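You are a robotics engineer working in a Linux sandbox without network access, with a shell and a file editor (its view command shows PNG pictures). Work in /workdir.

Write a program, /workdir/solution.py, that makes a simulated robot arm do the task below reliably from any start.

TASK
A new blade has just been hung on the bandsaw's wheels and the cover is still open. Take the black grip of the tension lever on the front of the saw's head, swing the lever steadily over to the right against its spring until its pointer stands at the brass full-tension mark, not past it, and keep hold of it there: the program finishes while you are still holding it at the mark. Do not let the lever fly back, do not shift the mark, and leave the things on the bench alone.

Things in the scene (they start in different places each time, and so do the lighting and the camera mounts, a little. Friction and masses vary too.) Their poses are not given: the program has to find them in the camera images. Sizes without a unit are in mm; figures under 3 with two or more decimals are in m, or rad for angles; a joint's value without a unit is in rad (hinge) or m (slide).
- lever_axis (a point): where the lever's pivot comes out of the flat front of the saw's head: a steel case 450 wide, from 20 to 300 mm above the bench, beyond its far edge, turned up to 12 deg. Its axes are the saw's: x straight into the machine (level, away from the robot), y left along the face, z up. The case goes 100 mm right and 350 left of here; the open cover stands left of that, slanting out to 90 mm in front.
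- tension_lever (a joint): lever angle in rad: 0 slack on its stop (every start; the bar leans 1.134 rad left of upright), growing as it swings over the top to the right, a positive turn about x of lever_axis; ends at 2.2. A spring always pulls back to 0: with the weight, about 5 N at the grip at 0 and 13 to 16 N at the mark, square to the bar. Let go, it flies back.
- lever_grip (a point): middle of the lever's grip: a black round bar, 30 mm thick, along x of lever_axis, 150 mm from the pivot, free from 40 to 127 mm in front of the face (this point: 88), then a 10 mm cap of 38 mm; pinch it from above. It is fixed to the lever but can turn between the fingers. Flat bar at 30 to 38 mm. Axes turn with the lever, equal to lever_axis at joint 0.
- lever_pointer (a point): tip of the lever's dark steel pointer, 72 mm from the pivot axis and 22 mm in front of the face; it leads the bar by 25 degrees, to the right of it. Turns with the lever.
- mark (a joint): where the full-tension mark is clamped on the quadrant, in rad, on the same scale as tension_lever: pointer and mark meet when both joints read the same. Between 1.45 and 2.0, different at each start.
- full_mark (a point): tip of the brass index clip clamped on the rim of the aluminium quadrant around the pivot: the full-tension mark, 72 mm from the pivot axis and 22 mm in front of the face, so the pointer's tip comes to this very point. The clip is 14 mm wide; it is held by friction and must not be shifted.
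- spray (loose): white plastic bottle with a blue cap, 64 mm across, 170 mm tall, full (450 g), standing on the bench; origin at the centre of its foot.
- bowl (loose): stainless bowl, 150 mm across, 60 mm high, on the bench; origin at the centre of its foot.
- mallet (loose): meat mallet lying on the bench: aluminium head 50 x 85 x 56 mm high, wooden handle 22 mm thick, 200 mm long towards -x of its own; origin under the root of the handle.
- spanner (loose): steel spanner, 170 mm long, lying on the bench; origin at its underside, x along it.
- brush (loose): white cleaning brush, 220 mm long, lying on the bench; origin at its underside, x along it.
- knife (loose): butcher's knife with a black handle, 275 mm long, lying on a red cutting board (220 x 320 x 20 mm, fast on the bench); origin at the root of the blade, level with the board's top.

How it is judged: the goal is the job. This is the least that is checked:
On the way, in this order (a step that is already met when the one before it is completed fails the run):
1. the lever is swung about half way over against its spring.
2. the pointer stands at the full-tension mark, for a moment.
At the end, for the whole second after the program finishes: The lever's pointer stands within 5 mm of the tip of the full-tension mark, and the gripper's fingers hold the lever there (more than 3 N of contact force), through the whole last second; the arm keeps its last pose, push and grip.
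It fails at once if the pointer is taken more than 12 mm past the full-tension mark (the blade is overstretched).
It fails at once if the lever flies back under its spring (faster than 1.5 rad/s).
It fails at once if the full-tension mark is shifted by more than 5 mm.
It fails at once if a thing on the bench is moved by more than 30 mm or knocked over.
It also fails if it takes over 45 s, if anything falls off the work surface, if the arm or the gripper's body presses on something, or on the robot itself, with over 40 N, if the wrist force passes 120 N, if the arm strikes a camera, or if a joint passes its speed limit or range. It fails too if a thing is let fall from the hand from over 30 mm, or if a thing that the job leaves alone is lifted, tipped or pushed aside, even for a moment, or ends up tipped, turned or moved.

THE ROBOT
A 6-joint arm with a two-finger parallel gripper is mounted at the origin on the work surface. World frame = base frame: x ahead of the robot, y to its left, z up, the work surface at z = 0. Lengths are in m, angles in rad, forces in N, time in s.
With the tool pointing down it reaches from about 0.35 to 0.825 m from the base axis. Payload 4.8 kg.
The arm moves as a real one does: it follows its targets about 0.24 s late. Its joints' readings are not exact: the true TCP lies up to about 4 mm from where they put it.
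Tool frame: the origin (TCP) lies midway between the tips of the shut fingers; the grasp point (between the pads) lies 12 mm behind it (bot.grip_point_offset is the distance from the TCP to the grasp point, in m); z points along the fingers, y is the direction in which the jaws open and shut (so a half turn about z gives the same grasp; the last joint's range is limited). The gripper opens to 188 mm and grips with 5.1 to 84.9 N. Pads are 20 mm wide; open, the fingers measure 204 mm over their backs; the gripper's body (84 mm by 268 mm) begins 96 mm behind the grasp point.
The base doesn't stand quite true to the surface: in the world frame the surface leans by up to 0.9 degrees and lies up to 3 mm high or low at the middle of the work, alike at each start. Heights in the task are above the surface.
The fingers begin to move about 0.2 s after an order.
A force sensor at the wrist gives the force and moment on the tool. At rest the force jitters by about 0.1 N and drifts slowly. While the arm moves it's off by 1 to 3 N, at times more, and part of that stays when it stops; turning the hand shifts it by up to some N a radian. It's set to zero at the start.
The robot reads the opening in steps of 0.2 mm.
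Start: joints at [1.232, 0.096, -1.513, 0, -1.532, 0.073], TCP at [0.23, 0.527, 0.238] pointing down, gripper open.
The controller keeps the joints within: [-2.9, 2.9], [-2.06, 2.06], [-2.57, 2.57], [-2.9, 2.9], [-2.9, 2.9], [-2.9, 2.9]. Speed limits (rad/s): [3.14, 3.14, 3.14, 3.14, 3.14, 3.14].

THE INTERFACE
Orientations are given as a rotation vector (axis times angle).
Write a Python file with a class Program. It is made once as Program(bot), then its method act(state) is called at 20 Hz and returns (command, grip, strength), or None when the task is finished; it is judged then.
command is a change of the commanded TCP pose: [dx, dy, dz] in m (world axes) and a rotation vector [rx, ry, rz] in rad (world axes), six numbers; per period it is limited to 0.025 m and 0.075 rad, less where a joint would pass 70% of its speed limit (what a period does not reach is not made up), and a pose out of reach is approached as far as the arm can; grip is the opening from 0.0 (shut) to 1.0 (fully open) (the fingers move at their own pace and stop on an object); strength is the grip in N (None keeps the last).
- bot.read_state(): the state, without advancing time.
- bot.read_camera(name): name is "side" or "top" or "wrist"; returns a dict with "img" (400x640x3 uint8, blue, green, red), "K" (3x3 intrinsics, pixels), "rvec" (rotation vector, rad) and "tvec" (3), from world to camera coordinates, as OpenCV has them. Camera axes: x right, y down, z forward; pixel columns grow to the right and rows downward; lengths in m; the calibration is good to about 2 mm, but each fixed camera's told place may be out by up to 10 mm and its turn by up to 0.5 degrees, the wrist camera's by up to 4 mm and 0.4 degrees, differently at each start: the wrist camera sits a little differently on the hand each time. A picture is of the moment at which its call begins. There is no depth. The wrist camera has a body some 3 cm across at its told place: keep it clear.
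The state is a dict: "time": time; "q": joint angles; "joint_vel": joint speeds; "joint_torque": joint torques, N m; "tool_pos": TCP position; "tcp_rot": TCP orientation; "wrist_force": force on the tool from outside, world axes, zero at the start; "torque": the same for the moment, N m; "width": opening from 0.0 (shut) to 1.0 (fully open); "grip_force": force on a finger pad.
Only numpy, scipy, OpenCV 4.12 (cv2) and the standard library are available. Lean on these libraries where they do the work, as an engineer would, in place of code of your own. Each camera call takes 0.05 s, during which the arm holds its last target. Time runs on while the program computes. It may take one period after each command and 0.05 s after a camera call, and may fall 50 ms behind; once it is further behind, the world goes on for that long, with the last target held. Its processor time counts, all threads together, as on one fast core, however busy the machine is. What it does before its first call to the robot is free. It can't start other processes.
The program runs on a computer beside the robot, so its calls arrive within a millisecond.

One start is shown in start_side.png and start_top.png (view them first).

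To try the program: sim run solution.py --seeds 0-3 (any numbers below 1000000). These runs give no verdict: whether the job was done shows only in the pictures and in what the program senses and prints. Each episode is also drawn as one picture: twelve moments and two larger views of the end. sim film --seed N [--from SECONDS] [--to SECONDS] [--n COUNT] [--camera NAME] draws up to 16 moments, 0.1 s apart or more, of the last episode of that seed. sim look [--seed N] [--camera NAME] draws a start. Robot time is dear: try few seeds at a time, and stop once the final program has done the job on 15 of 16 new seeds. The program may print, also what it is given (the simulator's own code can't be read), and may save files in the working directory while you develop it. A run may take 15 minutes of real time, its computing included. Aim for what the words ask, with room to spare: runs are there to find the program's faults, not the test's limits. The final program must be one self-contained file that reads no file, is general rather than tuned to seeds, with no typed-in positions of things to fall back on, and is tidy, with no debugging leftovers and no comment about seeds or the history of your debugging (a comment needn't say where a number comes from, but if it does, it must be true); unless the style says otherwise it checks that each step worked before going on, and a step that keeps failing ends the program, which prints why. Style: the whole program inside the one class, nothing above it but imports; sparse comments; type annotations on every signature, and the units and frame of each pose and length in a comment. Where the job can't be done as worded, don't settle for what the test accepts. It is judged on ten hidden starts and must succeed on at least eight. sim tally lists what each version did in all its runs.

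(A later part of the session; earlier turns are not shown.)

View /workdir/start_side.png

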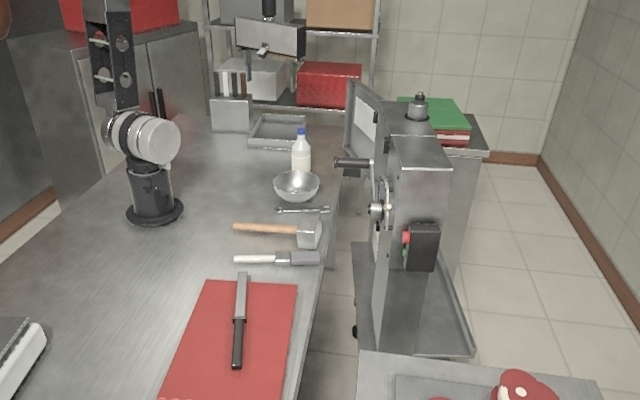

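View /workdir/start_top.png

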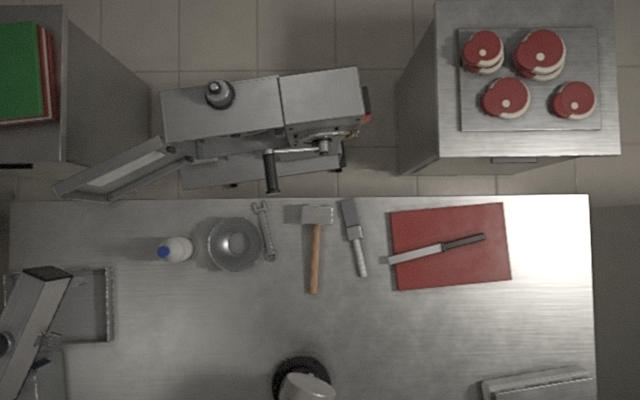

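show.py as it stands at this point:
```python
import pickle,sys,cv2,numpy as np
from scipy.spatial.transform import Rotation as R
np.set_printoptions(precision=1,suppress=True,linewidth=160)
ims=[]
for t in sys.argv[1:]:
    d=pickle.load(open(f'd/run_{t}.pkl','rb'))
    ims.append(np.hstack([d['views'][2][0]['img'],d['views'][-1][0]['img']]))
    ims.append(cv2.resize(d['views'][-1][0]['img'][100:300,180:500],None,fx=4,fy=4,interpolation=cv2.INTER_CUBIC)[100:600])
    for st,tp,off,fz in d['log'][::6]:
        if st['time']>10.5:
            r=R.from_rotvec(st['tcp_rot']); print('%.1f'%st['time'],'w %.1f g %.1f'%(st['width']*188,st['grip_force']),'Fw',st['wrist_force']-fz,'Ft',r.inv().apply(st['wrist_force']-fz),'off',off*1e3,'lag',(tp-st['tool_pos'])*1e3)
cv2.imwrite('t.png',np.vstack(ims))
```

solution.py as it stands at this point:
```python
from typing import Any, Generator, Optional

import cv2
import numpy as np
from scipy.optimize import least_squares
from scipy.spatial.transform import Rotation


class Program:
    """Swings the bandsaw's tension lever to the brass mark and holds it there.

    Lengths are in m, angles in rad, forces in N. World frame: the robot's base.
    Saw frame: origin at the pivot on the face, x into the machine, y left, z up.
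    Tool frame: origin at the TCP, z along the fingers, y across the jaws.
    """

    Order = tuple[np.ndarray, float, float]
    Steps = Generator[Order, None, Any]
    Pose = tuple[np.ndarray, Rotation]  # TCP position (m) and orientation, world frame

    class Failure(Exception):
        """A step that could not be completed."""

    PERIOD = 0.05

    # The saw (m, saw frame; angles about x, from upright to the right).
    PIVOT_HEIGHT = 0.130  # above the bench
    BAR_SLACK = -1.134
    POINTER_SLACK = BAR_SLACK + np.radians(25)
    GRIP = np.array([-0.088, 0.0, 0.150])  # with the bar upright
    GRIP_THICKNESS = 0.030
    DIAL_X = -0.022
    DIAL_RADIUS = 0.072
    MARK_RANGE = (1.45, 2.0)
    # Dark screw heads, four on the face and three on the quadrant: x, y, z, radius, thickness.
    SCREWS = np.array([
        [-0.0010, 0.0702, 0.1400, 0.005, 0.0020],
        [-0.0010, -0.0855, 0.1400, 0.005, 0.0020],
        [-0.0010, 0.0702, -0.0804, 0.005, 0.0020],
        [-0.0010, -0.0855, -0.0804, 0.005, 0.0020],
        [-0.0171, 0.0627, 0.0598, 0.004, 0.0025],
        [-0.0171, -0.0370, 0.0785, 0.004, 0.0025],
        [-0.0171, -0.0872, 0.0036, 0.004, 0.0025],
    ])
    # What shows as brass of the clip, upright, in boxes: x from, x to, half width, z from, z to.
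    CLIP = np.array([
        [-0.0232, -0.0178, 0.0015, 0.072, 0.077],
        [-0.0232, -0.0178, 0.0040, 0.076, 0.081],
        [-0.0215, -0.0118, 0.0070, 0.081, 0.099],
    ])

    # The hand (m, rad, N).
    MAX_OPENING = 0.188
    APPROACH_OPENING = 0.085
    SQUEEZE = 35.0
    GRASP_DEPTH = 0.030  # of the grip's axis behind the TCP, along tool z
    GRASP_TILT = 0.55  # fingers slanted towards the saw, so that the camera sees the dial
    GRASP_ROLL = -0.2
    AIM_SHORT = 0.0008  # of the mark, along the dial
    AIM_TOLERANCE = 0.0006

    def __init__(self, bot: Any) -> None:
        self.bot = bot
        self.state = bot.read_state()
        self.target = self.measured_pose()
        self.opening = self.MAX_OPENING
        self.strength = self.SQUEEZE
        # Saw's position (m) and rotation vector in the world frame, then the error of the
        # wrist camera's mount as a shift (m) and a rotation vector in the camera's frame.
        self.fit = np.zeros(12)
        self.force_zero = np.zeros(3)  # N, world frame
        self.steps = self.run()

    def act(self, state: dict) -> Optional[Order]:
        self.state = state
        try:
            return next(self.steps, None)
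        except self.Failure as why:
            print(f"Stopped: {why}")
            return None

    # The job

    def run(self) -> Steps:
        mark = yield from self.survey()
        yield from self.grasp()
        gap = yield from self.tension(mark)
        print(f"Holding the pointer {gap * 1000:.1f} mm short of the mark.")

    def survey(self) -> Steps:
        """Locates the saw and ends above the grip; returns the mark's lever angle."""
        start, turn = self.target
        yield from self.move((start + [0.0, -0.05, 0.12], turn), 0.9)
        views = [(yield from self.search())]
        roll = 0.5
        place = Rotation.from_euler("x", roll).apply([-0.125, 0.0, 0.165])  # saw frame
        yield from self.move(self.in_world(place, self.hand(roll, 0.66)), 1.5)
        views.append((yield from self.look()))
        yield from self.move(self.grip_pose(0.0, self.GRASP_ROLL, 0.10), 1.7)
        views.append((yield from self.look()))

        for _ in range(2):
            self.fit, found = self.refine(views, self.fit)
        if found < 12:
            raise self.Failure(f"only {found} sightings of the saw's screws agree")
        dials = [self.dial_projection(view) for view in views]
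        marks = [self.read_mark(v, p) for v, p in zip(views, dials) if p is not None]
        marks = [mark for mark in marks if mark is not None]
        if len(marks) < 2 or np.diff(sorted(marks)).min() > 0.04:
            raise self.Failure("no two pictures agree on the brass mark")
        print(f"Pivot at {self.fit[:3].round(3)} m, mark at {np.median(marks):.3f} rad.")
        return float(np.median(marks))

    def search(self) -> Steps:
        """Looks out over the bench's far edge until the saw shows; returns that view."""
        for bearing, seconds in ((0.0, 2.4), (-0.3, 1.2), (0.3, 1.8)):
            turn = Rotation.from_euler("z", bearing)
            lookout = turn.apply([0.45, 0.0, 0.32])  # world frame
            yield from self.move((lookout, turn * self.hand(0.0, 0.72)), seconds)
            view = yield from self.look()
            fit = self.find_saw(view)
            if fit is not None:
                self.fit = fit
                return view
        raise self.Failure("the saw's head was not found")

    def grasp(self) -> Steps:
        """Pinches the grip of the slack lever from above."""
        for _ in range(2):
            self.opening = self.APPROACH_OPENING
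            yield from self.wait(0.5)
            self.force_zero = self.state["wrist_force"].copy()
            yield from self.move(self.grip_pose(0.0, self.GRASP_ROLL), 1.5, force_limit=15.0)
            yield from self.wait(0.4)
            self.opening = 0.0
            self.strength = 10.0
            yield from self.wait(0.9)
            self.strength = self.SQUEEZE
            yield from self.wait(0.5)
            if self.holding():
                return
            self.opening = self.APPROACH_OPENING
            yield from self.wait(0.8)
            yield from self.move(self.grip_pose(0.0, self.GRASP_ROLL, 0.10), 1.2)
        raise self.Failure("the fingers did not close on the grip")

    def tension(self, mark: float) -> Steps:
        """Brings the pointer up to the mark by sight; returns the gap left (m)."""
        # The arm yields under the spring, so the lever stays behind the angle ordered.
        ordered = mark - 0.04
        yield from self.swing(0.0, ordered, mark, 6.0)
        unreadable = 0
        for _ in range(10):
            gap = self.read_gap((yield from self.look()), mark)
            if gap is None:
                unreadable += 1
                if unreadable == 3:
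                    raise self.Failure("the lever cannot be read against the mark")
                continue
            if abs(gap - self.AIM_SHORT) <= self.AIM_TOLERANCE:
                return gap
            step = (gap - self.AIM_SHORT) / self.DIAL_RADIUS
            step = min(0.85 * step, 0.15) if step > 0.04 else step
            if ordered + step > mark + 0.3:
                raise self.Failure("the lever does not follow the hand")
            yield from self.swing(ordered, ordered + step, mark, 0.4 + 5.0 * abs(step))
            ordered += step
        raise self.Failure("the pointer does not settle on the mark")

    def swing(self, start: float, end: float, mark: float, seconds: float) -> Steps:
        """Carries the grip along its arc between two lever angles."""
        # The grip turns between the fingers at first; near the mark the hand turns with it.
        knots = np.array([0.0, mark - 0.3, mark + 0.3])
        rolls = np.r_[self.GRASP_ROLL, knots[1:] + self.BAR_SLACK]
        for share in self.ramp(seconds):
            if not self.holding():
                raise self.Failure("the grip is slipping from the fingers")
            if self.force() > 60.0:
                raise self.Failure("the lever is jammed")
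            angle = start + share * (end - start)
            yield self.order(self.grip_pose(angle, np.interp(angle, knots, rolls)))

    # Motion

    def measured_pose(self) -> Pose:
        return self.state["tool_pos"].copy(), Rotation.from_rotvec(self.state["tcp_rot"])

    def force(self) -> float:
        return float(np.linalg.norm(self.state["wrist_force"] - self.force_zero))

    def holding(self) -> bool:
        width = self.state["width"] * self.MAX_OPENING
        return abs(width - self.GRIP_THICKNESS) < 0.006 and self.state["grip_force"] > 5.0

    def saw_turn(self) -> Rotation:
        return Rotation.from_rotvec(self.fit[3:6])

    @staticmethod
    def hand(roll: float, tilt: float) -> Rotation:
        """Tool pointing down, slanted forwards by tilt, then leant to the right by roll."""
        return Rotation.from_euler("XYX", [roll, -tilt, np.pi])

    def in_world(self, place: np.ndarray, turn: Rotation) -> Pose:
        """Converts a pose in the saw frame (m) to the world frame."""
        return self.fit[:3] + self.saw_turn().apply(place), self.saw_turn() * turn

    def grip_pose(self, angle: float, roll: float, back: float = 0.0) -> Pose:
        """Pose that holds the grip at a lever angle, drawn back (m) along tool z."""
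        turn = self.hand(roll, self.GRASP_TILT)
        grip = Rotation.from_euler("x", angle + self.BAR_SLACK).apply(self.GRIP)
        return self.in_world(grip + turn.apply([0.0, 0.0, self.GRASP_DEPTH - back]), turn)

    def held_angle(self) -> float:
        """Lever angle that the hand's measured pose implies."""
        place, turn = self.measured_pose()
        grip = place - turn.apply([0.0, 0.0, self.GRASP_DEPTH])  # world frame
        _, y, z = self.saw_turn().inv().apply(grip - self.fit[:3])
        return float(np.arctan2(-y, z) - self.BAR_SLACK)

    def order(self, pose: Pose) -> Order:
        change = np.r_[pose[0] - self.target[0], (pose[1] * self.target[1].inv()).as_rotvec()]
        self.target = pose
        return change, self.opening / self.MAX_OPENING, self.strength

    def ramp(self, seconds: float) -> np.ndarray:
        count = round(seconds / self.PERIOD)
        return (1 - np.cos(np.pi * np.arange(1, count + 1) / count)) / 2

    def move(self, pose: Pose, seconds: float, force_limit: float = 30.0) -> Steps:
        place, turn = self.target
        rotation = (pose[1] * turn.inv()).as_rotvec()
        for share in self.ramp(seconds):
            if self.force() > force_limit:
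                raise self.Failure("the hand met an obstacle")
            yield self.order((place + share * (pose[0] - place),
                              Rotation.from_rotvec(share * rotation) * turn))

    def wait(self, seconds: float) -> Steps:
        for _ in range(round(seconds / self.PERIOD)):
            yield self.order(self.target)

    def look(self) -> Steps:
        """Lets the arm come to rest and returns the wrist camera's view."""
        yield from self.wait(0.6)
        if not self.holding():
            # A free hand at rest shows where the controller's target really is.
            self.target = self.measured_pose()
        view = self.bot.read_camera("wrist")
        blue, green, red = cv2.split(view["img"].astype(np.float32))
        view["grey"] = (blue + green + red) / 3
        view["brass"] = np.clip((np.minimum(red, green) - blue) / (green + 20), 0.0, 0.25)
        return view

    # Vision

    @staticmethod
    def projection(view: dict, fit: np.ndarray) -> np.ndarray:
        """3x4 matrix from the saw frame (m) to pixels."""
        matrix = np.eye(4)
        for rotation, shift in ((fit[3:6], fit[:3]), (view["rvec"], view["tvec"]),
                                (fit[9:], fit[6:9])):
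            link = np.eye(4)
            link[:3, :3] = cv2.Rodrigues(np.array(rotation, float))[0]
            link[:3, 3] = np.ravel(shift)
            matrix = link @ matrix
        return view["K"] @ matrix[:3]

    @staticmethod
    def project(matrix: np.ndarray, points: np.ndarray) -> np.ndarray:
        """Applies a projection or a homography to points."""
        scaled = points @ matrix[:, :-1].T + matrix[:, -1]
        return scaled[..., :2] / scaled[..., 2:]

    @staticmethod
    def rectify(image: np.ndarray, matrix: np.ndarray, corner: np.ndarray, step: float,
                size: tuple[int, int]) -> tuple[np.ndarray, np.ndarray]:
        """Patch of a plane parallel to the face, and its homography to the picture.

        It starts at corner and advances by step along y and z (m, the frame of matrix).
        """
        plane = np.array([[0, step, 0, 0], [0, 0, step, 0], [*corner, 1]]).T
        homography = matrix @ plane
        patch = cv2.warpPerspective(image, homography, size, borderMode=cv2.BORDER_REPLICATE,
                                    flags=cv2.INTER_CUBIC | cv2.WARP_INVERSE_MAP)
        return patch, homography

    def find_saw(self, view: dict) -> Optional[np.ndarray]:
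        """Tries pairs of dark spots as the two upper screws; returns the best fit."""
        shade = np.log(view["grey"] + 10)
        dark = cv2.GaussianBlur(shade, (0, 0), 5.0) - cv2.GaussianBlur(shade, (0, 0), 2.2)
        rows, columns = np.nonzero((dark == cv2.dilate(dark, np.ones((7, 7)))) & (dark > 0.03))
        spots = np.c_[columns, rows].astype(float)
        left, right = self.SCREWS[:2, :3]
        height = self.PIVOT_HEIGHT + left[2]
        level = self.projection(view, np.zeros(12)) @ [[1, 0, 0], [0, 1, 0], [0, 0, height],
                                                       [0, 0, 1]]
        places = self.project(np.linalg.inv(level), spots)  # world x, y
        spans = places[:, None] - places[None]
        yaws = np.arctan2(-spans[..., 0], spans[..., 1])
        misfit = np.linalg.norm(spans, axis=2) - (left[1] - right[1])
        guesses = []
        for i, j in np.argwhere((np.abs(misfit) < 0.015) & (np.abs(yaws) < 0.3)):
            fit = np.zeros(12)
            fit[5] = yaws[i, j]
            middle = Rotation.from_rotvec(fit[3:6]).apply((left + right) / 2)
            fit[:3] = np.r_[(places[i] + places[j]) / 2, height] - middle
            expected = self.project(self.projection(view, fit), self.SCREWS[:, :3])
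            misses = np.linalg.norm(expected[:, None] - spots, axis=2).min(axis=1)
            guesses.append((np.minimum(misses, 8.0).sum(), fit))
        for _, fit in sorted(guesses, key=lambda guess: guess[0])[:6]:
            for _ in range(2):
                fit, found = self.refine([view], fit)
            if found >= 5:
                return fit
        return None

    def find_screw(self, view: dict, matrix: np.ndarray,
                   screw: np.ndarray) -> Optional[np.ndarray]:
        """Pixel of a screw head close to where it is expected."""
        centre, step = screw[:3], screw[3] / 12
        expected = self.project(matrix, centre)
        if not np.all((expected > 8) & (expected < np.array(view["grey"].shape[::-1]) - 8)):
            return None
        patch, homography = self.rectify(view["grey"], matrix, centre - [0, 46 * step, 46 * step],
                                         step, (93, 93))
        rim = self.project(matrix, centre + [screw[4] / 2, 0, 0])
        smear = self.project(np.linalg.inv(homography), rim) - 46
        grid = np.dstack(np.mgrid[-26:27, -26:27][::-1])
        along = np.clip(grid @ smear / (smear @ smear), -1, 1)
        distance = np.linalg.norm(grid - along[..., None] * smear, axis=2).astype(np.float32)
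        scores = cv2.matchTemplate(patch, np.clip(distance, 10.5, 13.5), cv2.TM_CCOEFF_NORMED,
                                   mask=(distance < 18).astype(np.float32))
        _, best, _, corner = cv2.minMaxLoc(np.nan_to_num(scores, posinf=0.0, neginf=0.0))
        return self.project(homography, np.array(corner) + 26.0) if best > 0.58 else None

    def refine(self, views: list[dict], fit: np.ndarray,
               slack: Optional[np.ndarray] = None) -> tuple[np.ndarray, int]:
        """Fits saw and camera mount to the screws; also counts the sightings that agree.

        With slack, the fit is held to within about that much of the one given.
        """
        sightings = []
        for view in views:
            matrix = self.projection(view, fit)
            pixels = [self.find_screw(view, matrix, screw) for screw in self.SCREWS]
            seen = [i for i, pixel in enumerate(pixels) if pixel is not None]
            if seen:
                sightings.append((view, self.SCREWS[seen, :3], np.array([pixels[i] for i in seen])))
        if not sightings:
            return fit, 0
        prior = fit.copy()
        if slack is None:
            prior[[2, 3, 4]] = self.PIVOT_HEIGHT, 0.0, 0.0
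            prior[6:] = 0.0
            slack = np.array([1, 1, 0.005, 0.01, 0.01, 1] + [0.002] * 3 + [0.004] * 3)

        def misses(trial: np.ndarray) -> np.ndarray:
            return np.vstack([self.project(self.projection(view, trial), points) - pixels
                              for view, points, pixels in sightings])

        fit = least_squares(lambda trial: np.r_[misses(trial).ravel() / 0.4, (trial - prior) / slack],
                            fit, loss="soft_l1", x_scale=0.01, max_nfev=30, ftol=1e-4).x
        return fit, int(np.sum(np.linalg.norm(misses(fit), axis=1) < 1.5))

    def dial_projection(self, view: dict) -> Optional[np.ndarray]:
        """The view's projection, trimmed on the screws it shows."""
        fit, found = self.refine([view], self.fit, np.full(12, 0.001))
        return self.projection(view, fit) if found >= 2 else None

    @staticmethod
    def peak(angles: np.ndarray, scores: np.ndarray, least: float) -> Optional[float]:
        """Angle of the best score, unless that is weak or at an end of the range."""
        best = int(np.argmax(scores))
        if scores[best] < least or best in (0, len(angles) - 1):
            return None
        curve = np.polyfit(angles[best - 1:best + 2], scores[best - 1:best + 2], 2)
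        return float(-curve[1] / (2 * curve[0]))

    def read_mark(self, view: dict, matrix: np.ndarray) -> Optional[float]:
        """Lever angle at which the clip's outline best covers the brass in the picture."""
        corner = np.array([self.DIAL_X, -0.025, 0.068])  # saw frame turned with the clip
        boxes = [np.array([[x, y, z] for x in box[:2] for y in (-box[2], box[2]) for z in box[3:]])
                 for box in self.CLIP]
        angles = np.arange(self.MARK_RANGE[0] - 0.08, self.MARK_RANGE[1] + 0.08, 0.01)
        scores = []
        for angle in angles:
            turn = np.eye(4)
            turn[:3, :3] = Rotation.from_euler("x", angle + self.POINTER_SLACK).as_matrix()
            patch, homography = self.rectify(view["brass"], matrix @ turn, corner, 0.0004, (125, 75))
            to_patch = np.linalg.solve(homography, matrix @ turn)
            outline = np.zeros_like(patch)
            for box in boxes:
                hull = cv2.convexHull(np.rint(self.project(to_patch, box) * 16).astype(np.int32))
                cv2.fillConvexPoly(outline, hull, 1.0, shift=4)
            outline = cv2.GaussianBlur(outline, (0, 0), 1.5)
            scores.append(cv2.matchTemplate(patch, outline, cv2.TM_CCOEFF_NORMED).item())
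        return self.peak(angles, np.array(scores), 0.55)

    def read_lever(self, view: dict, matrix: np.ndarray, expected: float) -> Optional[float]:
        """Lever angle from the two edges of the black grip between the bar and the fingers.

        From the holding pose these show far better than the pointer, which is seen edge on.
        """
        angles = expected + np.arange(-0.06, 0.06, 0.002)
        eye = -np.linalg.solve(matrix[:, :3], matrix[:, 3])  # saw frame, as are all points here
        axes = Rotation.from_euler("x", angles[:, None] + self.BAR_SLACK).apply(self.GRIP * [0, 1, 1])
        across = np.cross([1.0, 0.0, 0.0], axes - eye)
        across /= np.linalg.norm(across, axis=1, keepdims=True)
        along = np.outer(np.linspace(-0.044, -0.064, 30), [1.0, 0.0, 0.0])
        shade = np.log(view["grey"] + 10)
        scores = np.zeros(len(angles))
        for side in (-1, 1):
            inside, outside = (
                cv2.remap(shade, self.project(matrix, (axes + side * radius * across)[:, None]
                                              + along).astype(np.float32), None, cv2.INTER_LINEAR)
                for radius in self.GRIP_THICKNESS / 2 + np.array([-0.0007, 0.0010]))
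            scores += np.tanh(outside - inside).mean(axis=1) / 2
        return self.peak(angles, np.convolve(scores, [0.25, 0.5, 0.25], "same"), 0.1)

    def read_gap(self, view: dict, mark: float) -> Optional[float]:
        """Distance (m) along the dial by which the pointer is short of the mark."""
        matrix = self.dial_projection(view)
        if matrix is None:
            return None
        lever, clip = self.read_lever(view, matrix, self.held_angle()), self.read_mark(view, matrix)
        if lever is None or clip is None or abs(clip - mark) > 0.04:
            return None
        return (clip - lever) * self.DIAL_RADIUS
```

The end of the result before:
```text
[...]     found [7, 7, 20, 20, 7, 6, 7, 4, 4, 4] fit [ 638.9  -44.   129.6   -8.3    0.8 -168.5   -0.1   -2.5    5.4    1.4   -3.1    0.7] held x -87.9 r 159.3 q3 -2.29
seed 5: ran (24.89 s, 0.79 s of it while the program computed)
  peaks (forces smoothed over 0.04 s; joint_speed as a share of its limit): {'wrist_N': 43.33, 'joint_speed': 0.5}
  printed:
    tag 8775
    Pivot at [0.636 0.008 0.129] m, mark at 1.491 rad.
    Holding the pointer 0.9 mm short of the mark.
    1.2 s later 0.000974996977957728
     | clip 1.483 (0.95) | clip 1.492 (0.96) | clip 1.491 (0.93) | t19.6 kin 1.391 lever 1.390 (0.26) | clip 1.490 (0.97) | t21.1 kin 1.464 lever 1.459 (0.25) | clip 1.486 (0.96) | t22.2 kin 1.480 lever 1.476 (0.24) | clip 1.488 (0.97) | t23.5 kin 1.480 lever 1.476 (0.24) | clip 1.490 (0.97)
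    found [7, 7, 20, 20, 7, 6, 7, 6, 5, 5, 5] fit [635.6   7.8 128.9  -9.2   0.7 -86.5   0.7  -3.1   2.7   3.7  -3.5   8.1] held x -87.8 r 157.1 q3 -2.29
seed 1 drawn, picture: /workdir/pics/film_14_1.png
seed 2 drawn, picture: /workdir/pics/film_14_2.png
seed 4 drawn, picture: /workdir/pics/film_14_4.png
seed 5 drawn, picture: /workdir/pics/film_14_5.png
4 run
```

```bash
cd /workdir; python3 show.py 0475 | cut -c1-200 | sed 's/off \[0. 0. 0.\]//'; cat > show2.py <<'E'
import pickle,sys,cv2,numpy as np
ims=[]
for t in sys.argv[1:]:
    d=pickle.load(open(f'd/run_{t}.pkl','rb')); im=d['views'][-1][0]['img'][120:250,260:420]
    im=cv2.convertScaleAbs(im,alpha=125/im.mean())
    ims.append(cv2.resize(im,None,fx=5,fy=5,interpolation=cv2.INTER_CUBIC))
cv2.imwrite('t.png',np.vstack([np.hstack(ims[i:i+2]) for i in range(0,len(ims),2)]))
E
python3 show2.py 9773 8941 0475 8775
```

View /workdir/t.png

View /workdir/pics/film_14_1.png

```text
10.7 w 84.9 g 0.0 Fw [-0.7 -0.2 -1.1] Ft [-1.2  0.1  0.6]  lag [ 10.1  -6.8 -19.9]
11.0 w 84.9 g 0.0 Fw [0.1 0.6 0.3] Ft [ 0.2 -0.5 -0.4]  lag [ 5.  -3.4 -9.9]
11.3 w 84.9 g 0.0 Fw [-0.3  0.4 -0.5] Ft [-0.5 -0.5  0.2]  lag [ 0.5 -0.5 -1.4]
11.6 w 84.9 g 0.0 Fw [-0.1  0.5 -0.1] Ft [-0.2 -0.5 -0.1]  lag [-0.1 -0.1 -0.3]
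11.9 w 47.0 g 0.0 Fw [-0.1  0.5  0.2] Ft [ 0.  -0.5 -0.3]  lag [-0.2 -0.1 -0.2]
12.2 w 29.0 g 10.1 Fw [-1.3  3.5 -0.2] Ft [-1.4 -3.2 -1.4]  lag [-0.4 -0.7 -0.1]
12.5 w 28.7 g 35.2 Fw [-1.4  3.5  0.2] Ft [-1.2 -3.1 -1.8]  lag [-0.3 -0.7 -0.1]
12.8 w 28.7 g 35.2 Fw [-1.5  3.5  0.2] Ft [-1.3 -3.1 -1.8]  lag [-0.3 -0.7 -0.1]
13.1 w 28.7 g 35.2 Fw [-0.6  3.8 -0.2] Ft [-0.8 -3.6 -1.1]  lag [-0.4 -1.1  0.9]
13.4 w 28.7 g 35.2 Fw [-4.1  7.2  3. ] Ft [-2.2 -5.7 -6.3]  lag [-0.7 -2.7  4.8]
13.7 w 28.7 g 35.2 Fw [-0.1  7.1 -3.5] Ft [-2.2 -7.5  1.1]  lag [-1.1 -5.1  9.2]
14.0 w 28.7 g 35.3 Fw [ 3.7  7.9 -7.9] Ft [-1.3 -9.7  6.7]  lag [-1.5 -7.8 12.7]
14.3 w 28.7 g 35.4 Fw [ 4.   9.2 -8.4] Ft [ -1.6 -10.8   7.2]  lag [ -2.  -10.5  14.1]
14.6 w 28.7 g 35.3 Fw [ 3.6 12.1 -6. ] Ft [ -1.1 -13.1   4.7]  lag [ -2.5 -13.7  14.6]
14.9 w 29.0 g 35.1 Fw [ 3.5 14.5 -4.9] Ft [ -1.2 -15.2   3.9]  lag [ -3.2 -17.3  14.3]
15.2 w 29.0 g 35.1 Fw [ 2.1 17.9 -1.3] Ft [ -1.2 -18.    0.4]  lag [ -3.9 -21.2  13.1]
15.5 w 29.0 g 35.0 Fw [-0.3 22.4  5.9] Ft [ -0.6 -22.2  -6.5]  lag [ -4.6 -25.1  10.7]
15.8 w 29.2 g 34.8 Fw [-5.  25.5 11.5] Ft [ -2.7 -25.3 -12.7]  lag [ -5.2 -28.    6.8]
16.1 w 29.5 g 34.6 Fw [-10.4  26.7  16.2] Ft [ -5.6 -26.7 -18.3]  lag [ -5.6 -29.9   2. ]
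16.4 w 29.5 g 34.6 Fw [-8.8 24.7 21.4] Ft [ -1.9 -26.6 -20.8]  lag [ -5.3 -28.5  -4.1]
16.7 w 29.5 g 34.4 Fw [-13.1  23.6  28.1] Ft [ -2.3 -27.4 -27.6]  lag [ -5.1 -27.8  -9.1]
17.0 w 29.5 g 34.4 Fw [-10.3  20.4  28.4] Ft [  0.5 -25.8 -25.7]  lag [ -4.7 -25.2 -13.9]
17.3 w 29.5 g 34.6 Fw [-14.9  16.8  32.7] Ft [ -0.5 -24.  -31.6]  lag [ -4.1 -21.5 -16.9]
17.6 w 29.5 g 34.7 Fw [-16.1  13.5  33.4] Ft [ -0.8 -22.2 -32.6]  lag [ -3.4 -17.3 -17. ]
17.9 w 29.5 g 34.7 Fw [-17.8  11.2  35.8] Ft [ -1.1 -23.1 -34.5]  lag [ -2.8 -13.7 -17.1]
18.2 w 29.5 g 34.6 Fw [-18.7   7.7  37.4] Ft [ -0.6 -22.7 -36. ]  lag [ -2.2 -10.8 -16.9]
18.5 w 29.5 g 34.6 Fw [-20.    5.4  38.7] Ft [ -0.7 -22.9 -37.4]  lag [ -1.8  -8.  -16.2]
18.8 w 29.5 g 34.6 Fw [-20.5   4.5  38.6] Ft [ -1.1 -23.1 -37.3]  lag [ -1.3  -5.5 -15. ]
19.1 w 29.5 g 34.6 Fw [-19.9   4.1  38.7] Ft [ -0.6 -23.4 -36.9]  lag [ -1.1  -3.9 -14. ]
19.4 w 29.5 g 34.6 Fw [-19.9   4.2  38.7] Ft [ -0.6 -23.6 -36.8]  lag [ -1.   -3.7 -13.9]
19.8 w 29.5 g 34.6 Fw [-19.9   4.3  38.6] Ft [ -0.7 -23.6 -36.7]  lag [ -1.3  -5.4 -15.2]
20.1 w 29.5 g 34.6 Fw [-19.2   3.7  38.8] Ft [ -0.1 -24.1 -36.2]  lag [ -1.6  -7.1 -17. ]
20.4 w 29.5 g 34.6 Fw [-16.9   3.8  37.5] Ft [  0.6 -24.8 -33.1]  lag [ -1.   -3.9 -15.1]
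20.7 w 29.5 g 34.6 Fw [-15.7   3.8  36.2] Ft [  0.7 -24.5 -31.1]  lag [ -0.6  -1.7 -13.5]
21.0 w 29.5 g 34.6 Fw [-15.8   3.7  36. ] Ft [  0.7 -24.3 -31.1]  lag [ -0.6  -1.5 -13.4]
21.3 w 29.5 g 34.6 Fw [-15.6   3.7  36.2] Ft [  0.8 -24.4 -31.1]  lag [ -0.6  -1.5 -13.4]
21.6 w 29.5 g 34.6 Fw [-15.7   3.9  36.2] Ft [  0.7 -24.6 -31. ]  lag [ -0.6  -1.5 -13.4]
21.9 w 29.5 g 34.6 Fw [-15.8   3.9  36.2] Ft [  0.6 -24.6 -31.1]  lag [ -0.6  -1.5 -13.4]
22.2 w 29.5 g 34.6 Fw [-15.7   3.9  36.2] Ft [  0.7 -24.6 -31.1]  lag [ -0.6  -1.5 -13.4]
```

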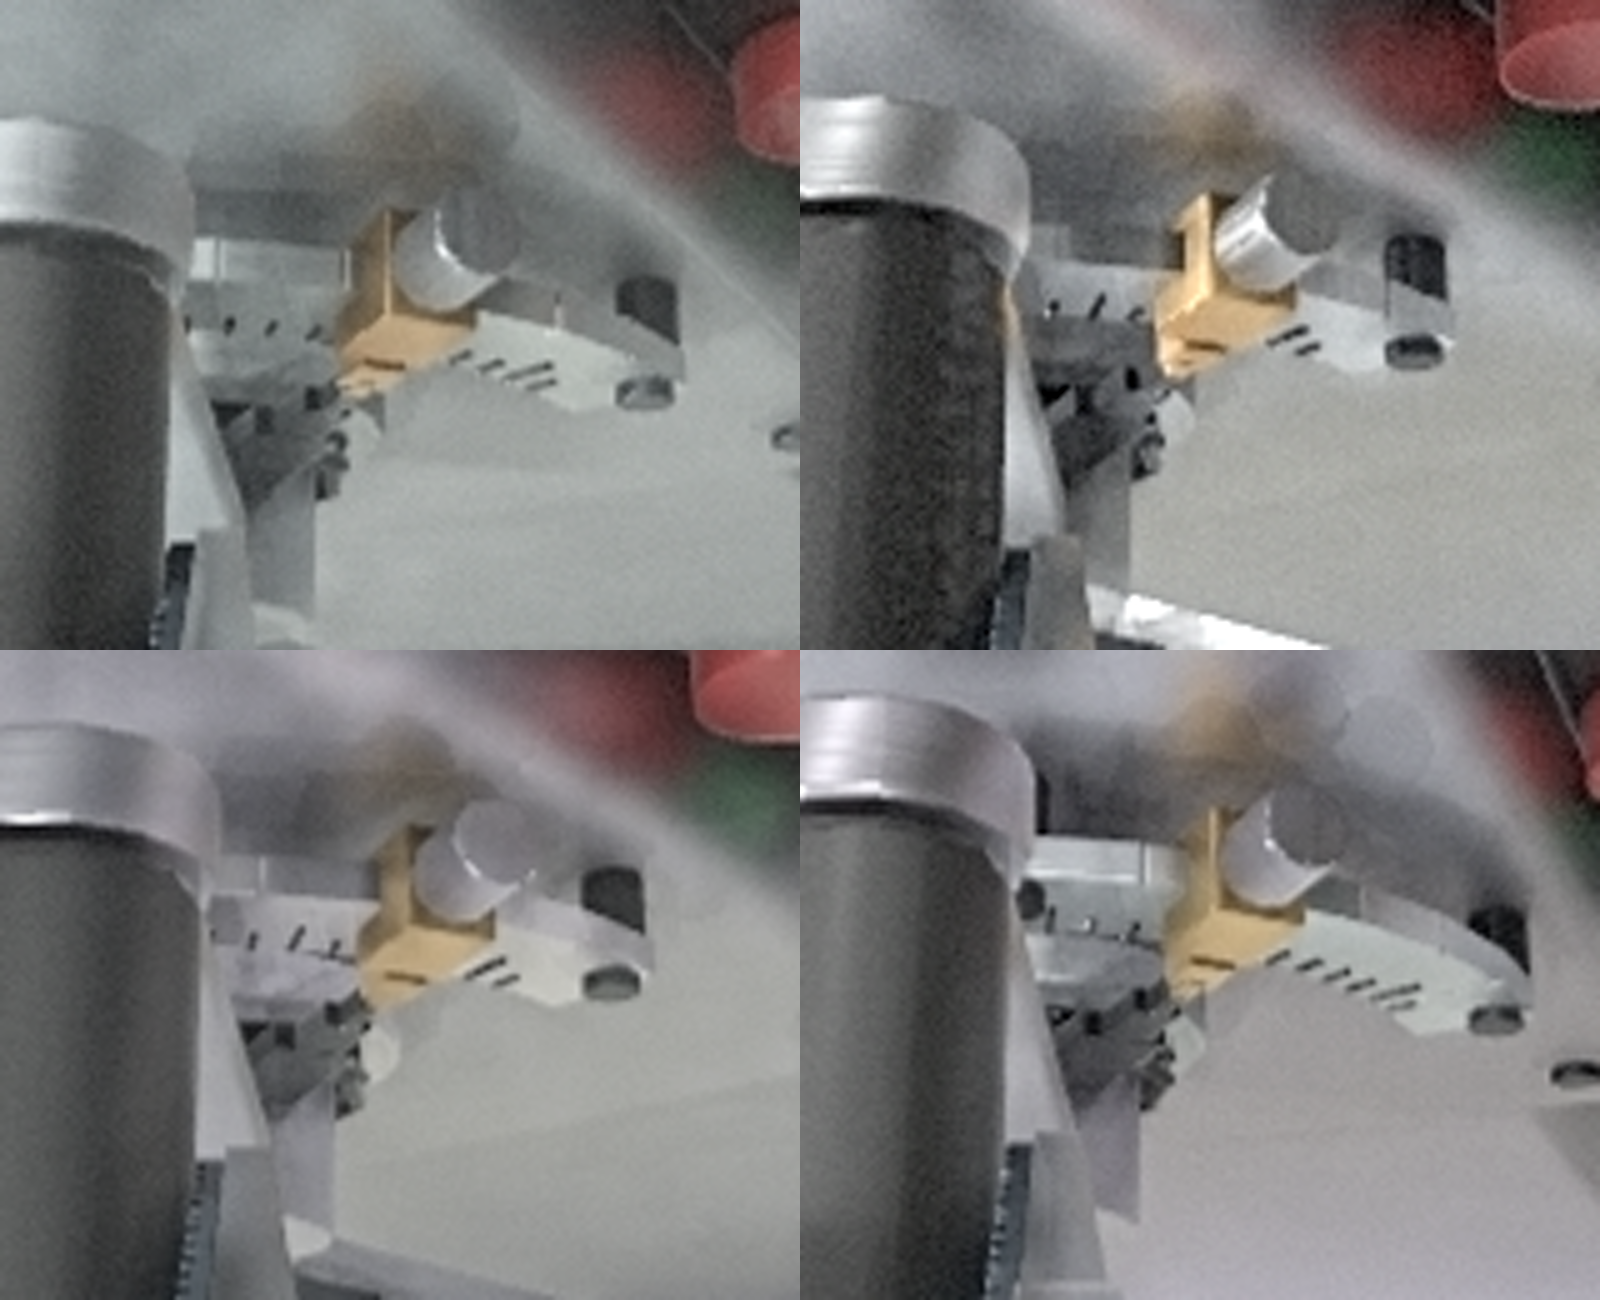

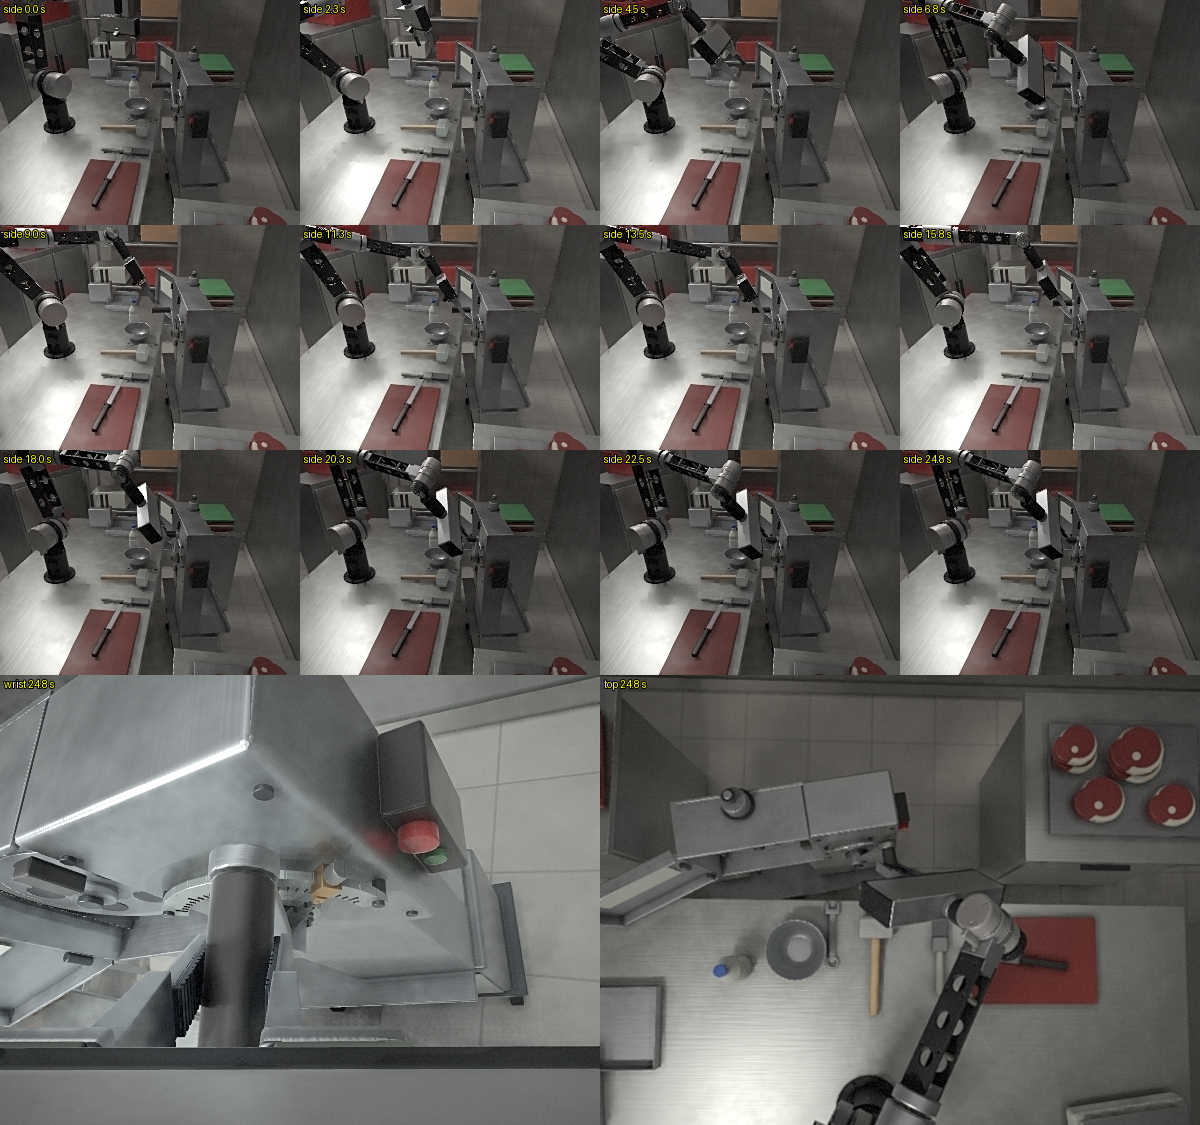

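```bash
cd /workdir; python3 - <<'E'
s=open('solution.py').read()
def rep(a,b):
    global s
    assert s.count(a)==1,a; s=s.replace(a,b)
rep("GRASP_DEPTH = 0.030","GRASP_DEPTH = 0.035")
rep("    GRASP_ROLL = -0.2\n","    GRASP_ROLL = -0.15\n    CREEP = 0.012  # of the grip towards the fingertips, per rad it turns between the pads\n")
rep("""        return self.in_world(grip + turn""","""        creep = self.CREEP * (angle - roll + self.GRASP_ROLL)
        grip += Rotation.from_euler("x", roll).apply([0.0, 0.0, creep])
        return self.in_world(grip + turn""")
rep("""        dials = [self.dial_projection(view) for view in views]
        marks = [self.read_mark(v, p) for v, p in zip(views, dials) if p is not None]
""","""        marks = [self.read_mark(view, self.dial_projection(view)) for view in views]
""")
rep("""    def dial_projection(self, view: dict) -> Optional[np.ndarray]:""","""    def dial_projection(self, view: dict) -> np.ndarray:""")
rep("""        fit, found = self.refine([view], self.fit, np.full(12, 0.001))
        return self.projection(view, fit) if found >= 2 else None
""","""        fit, _ = self.refine([view], self.fit, np.full(12, 0.001))
        return self.projection(view, fit)
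""")
rep("""        if matrix is None:
            return None
""","")
open('solution.py','w').write(s)
E
cat solution.py devtail.py > dev.py; sim run dev.py --seeds 6-11
```

```text
seed 6: ran (24.88 s, 0.93 s of it while the program computed)
  peaks (forces smoothed over 0.04 s; joint_speed as a share of its limit): {'wrist_N': 35.77, 'joint_speed': 0.49}
  printed:
    tag 8046
    Pivot at [ 0.616 -0.075  0.13 ] m, mark at 2.014 rad.
    Holding the pointer 0.9 mm short of the mark.
    1.2 s later 0.0008281444212796759
     | clip 2.018 (0.90) | clip 2.009 (0.94) | clip 2.014 (0.91) | t19.8 kin 1.925 lever 1.921 (0.32) | clip 2.003 (0.96) | t21.1 kin 1.990 lever 1.985 (0.27) | clip 2.005 (0.96) | t22.2 kin 1.998 lever 1.993 (0.27) | clip 2.005 (0.96) | t23.5 kin 1.998 lever 1.993 (0.27) | clip 2.005 (0.96)
    found [7, 7, 19, 19, 7, 6, 6, 5, 4, 5, 5] fit [615.6 -75.4 129.7  -7.4   1.1 -51.4   0.9  -0.9  -0.    1.2  -3.5   2.4] held x -88.1 r 163.7 q3 -2.29
seed 7: ran (24.91 s, 0.91 s of it while the program computed)
  peaks (forces smoothed over 0.04 s; joint_speed as a share of its limit): {'wrist_N': 25.06, 'joint_speed': 0.48}
  printed:
    tag 4438
    Pivot at [0.618 0.025 0.129] m, mark at 1.630 rad.
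    Holding the pointer 1.0 mm short of the mark.
    1.2 s later 0.0009973177546659003
     | clip 1.630 (0.94) | clip 1.626 (0.96) | clip 1.631 (0.93) | t19.8 kin 1.541 lever 1.529 (0.29) | clip 1.626 (0.95) | t21.2 kin 1.612 lever 1.600 (0.27) | clip 1.625 (0.95) | t22.3 kin 1.625 lever 1.612 (0.27) | clip 1.627 (0.96) | t23.5 kin 1.625 lever 1.613 (0.26) | clip 1.626 (0.96)
    found [6, 6, 19, 18, 6, 6, 7, 5, 4, 4, 4] fit [ 618.3   25.1  128.9  -10.9    0.1 -112.2   -0.6   -1.7    1.3   -1.8   -2.4    1.2] held x -87.9 r 163.7 q3 -2.29
seed 8: ran (23.68 s, 0.78 s of it while the program computed)
  peaks (forces smoothed over 0.04 s; joint_speed as a share of its limit): {'wrist_N': 28.56, 'joint_speed': 0.5}
  printed:
    tag 0918
    Pivot at [0.617 0.04  0.128] m, mark at 1.942 rad.
    Holding the pointer 1.4 mm short of the mark.
    1.2 s later 0.0014699119044238279
     | clip 1.942 (0.92) | clip 1.942 (0.96) | clip 1.941 (0.92) | t19.7 kin 1.851 lever 1.852 (0.51) | clip 1.941 (0.97) | t21.1 kin 1.918 lever 1.917 (0.49) | clip 1.936 (0.96) | t22.3 kin 1.918 lever 1.918 (0.49) | clip 1.939 (0.97)
    found [7, 7, 20, 20, 7, 6, 7, 5, 4, 4] fit [617.2  40.  128.4 -12.7  -1.5 110.9  -1.1   1.8  -0.2  -0.7  -4.2   8.7] held x -87.1 r 162.1 q3 -2.29
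seed 9: ran (24.74 s, 0.79 s of it while the program computed)
  peaks (forces smoothed over 0.04 s; joint_speed as a share of its limit): {'wrist_N': 29.65, 'joint_speed': 0.43}
  printed:
    tag 2028
    Pivot at [ 0.66  -0.086  0.13 ] m, mark at 1.852 rad.
    Holding the pointer 0.9 mm short of the mark.
    1.2 s later 0.0008474364739162432
     | clip 1.852 (0.89) | clip 1.853 (0.95) | clip 1.852 (0.93) | t19.7 kin 1.767 lever 1.769 (0.25) | clip 1.855 (0.95) | t21.0 kin 1.830 lever 1.832 (0.24) | clip 1.852 (0.96) | t22.1 kin 1.839 lever 1.841 (0.24) | clip 1.853 (0.96) | t23.4 kin 1.839 lever 1.841 (0.24) | clip 1.853 (0.96)
    found [7, 7, 20, 20, 7, 6, 7, 5, 5, 5, 5] fit [660.5 -86.4 129.5  -9.5  -0.3 107.    1.    3.2  -0.7   6.9  -2.6   2.7] held x -87.6 r 162.1 q3 -2.29
seed 10: ran (25.17 s, 1.02 s of it while the program computed)
  peaks (forces smoothed over 0.04 s; joint_speed as a share of its limit): {'wrist_N': 25.95, 'joint_speed': 0.49}
  printed:
    tag 7098
    Pivot at [ 0.641 -0.098  0.13 ] m, mark at 1.741 rad.
    Holding the pointer 0.8 mm short of the mark.
    1.2 s later 0.0007847366099964432
     | clip 1.741 (0.92) | clip 1.739 (0.96) | clip 1.742 (0.94) | t19.9 kin 1.637 lever 1.621 (0.28) | clip 1.738 (0.97) | t21.4 kin 1.727 lever 1.711 (0.23) | clip 1.739 (0.97) | t22.6 kin 1.743 lever 1.728 (0.22) | clip 1.739 (0.97) | t23.8 kin 1.744 lever 1.728 (0.22) | clip 1.739 (0.97)
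    found [1, 1, 1, 1, 0, 0, 1, 1, 7, 7, 19, 20, 7, 5, 7, 4, 5, 4, 4] fit [ 640.8  -97.6  130.    -9.    -0.8 -139.3   -1.    -0.9    5.7    2.2   -5.1    4. ] held x -88.3 r 163.9 q3 -2.29
seed 11: ran (24.69 s, 0.74 s of it while the program computed)
  peaks (forces smoothed over 0.04 s; joint_speed as a share of its limit): {'wrist_N': 23.64, 'joint_speed': 0.54}
  printed:
    tag 6695
    Pivot at [ 0.572 -0.046  0.13 ] m, mark at 1.542 rad.
    Holding the pointer 0.8 mm short of the mark.
    1.2 s later 0.0007978466876829823
     | clip 1.542 (0.94) | clip 1.541 (0.97) | clip 1.544 (0.93) | t19.6 kin 1.454 lever 1.453 (0.44) | clip 1.540 (0.96) | t20.9 kin 1.517 lever 1.516 (0.45) | clip 1.541 (0.97) | t22.0 kin 1.530 lever 1.529 (0.43) | clip 1.540 (0.97) | t23.3 kin 1.530 lever 1.529 (0.43) | clip 1.540 (0.97)
    found [7, 7, 20, 20, 7, 6, 7, 5, 5, 5, 5] fit [ 571.7  -46.2  129.7  -10.1    0.1 -191.8   -0.     1.4    5.2    1.2    2.2    5.9] held x -87.5 r 163.4 q3 -2.33
seed 6 drawn, picture: /workdir/pics/film_20_6.png
seed 7 drawn, picture: /workdir/pics/film_20_7.png
seed 8 drawn, picture: /workdir/pics/film_20_8.png
seed 9 drawn, picture: /workdir/pics/film_20_9.png
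seed 10 drawn, picture: /workdir/pics/film_20_10.png
seed 11 drawn, picture: /workdir/pics/film_20_11.png
6 run
```

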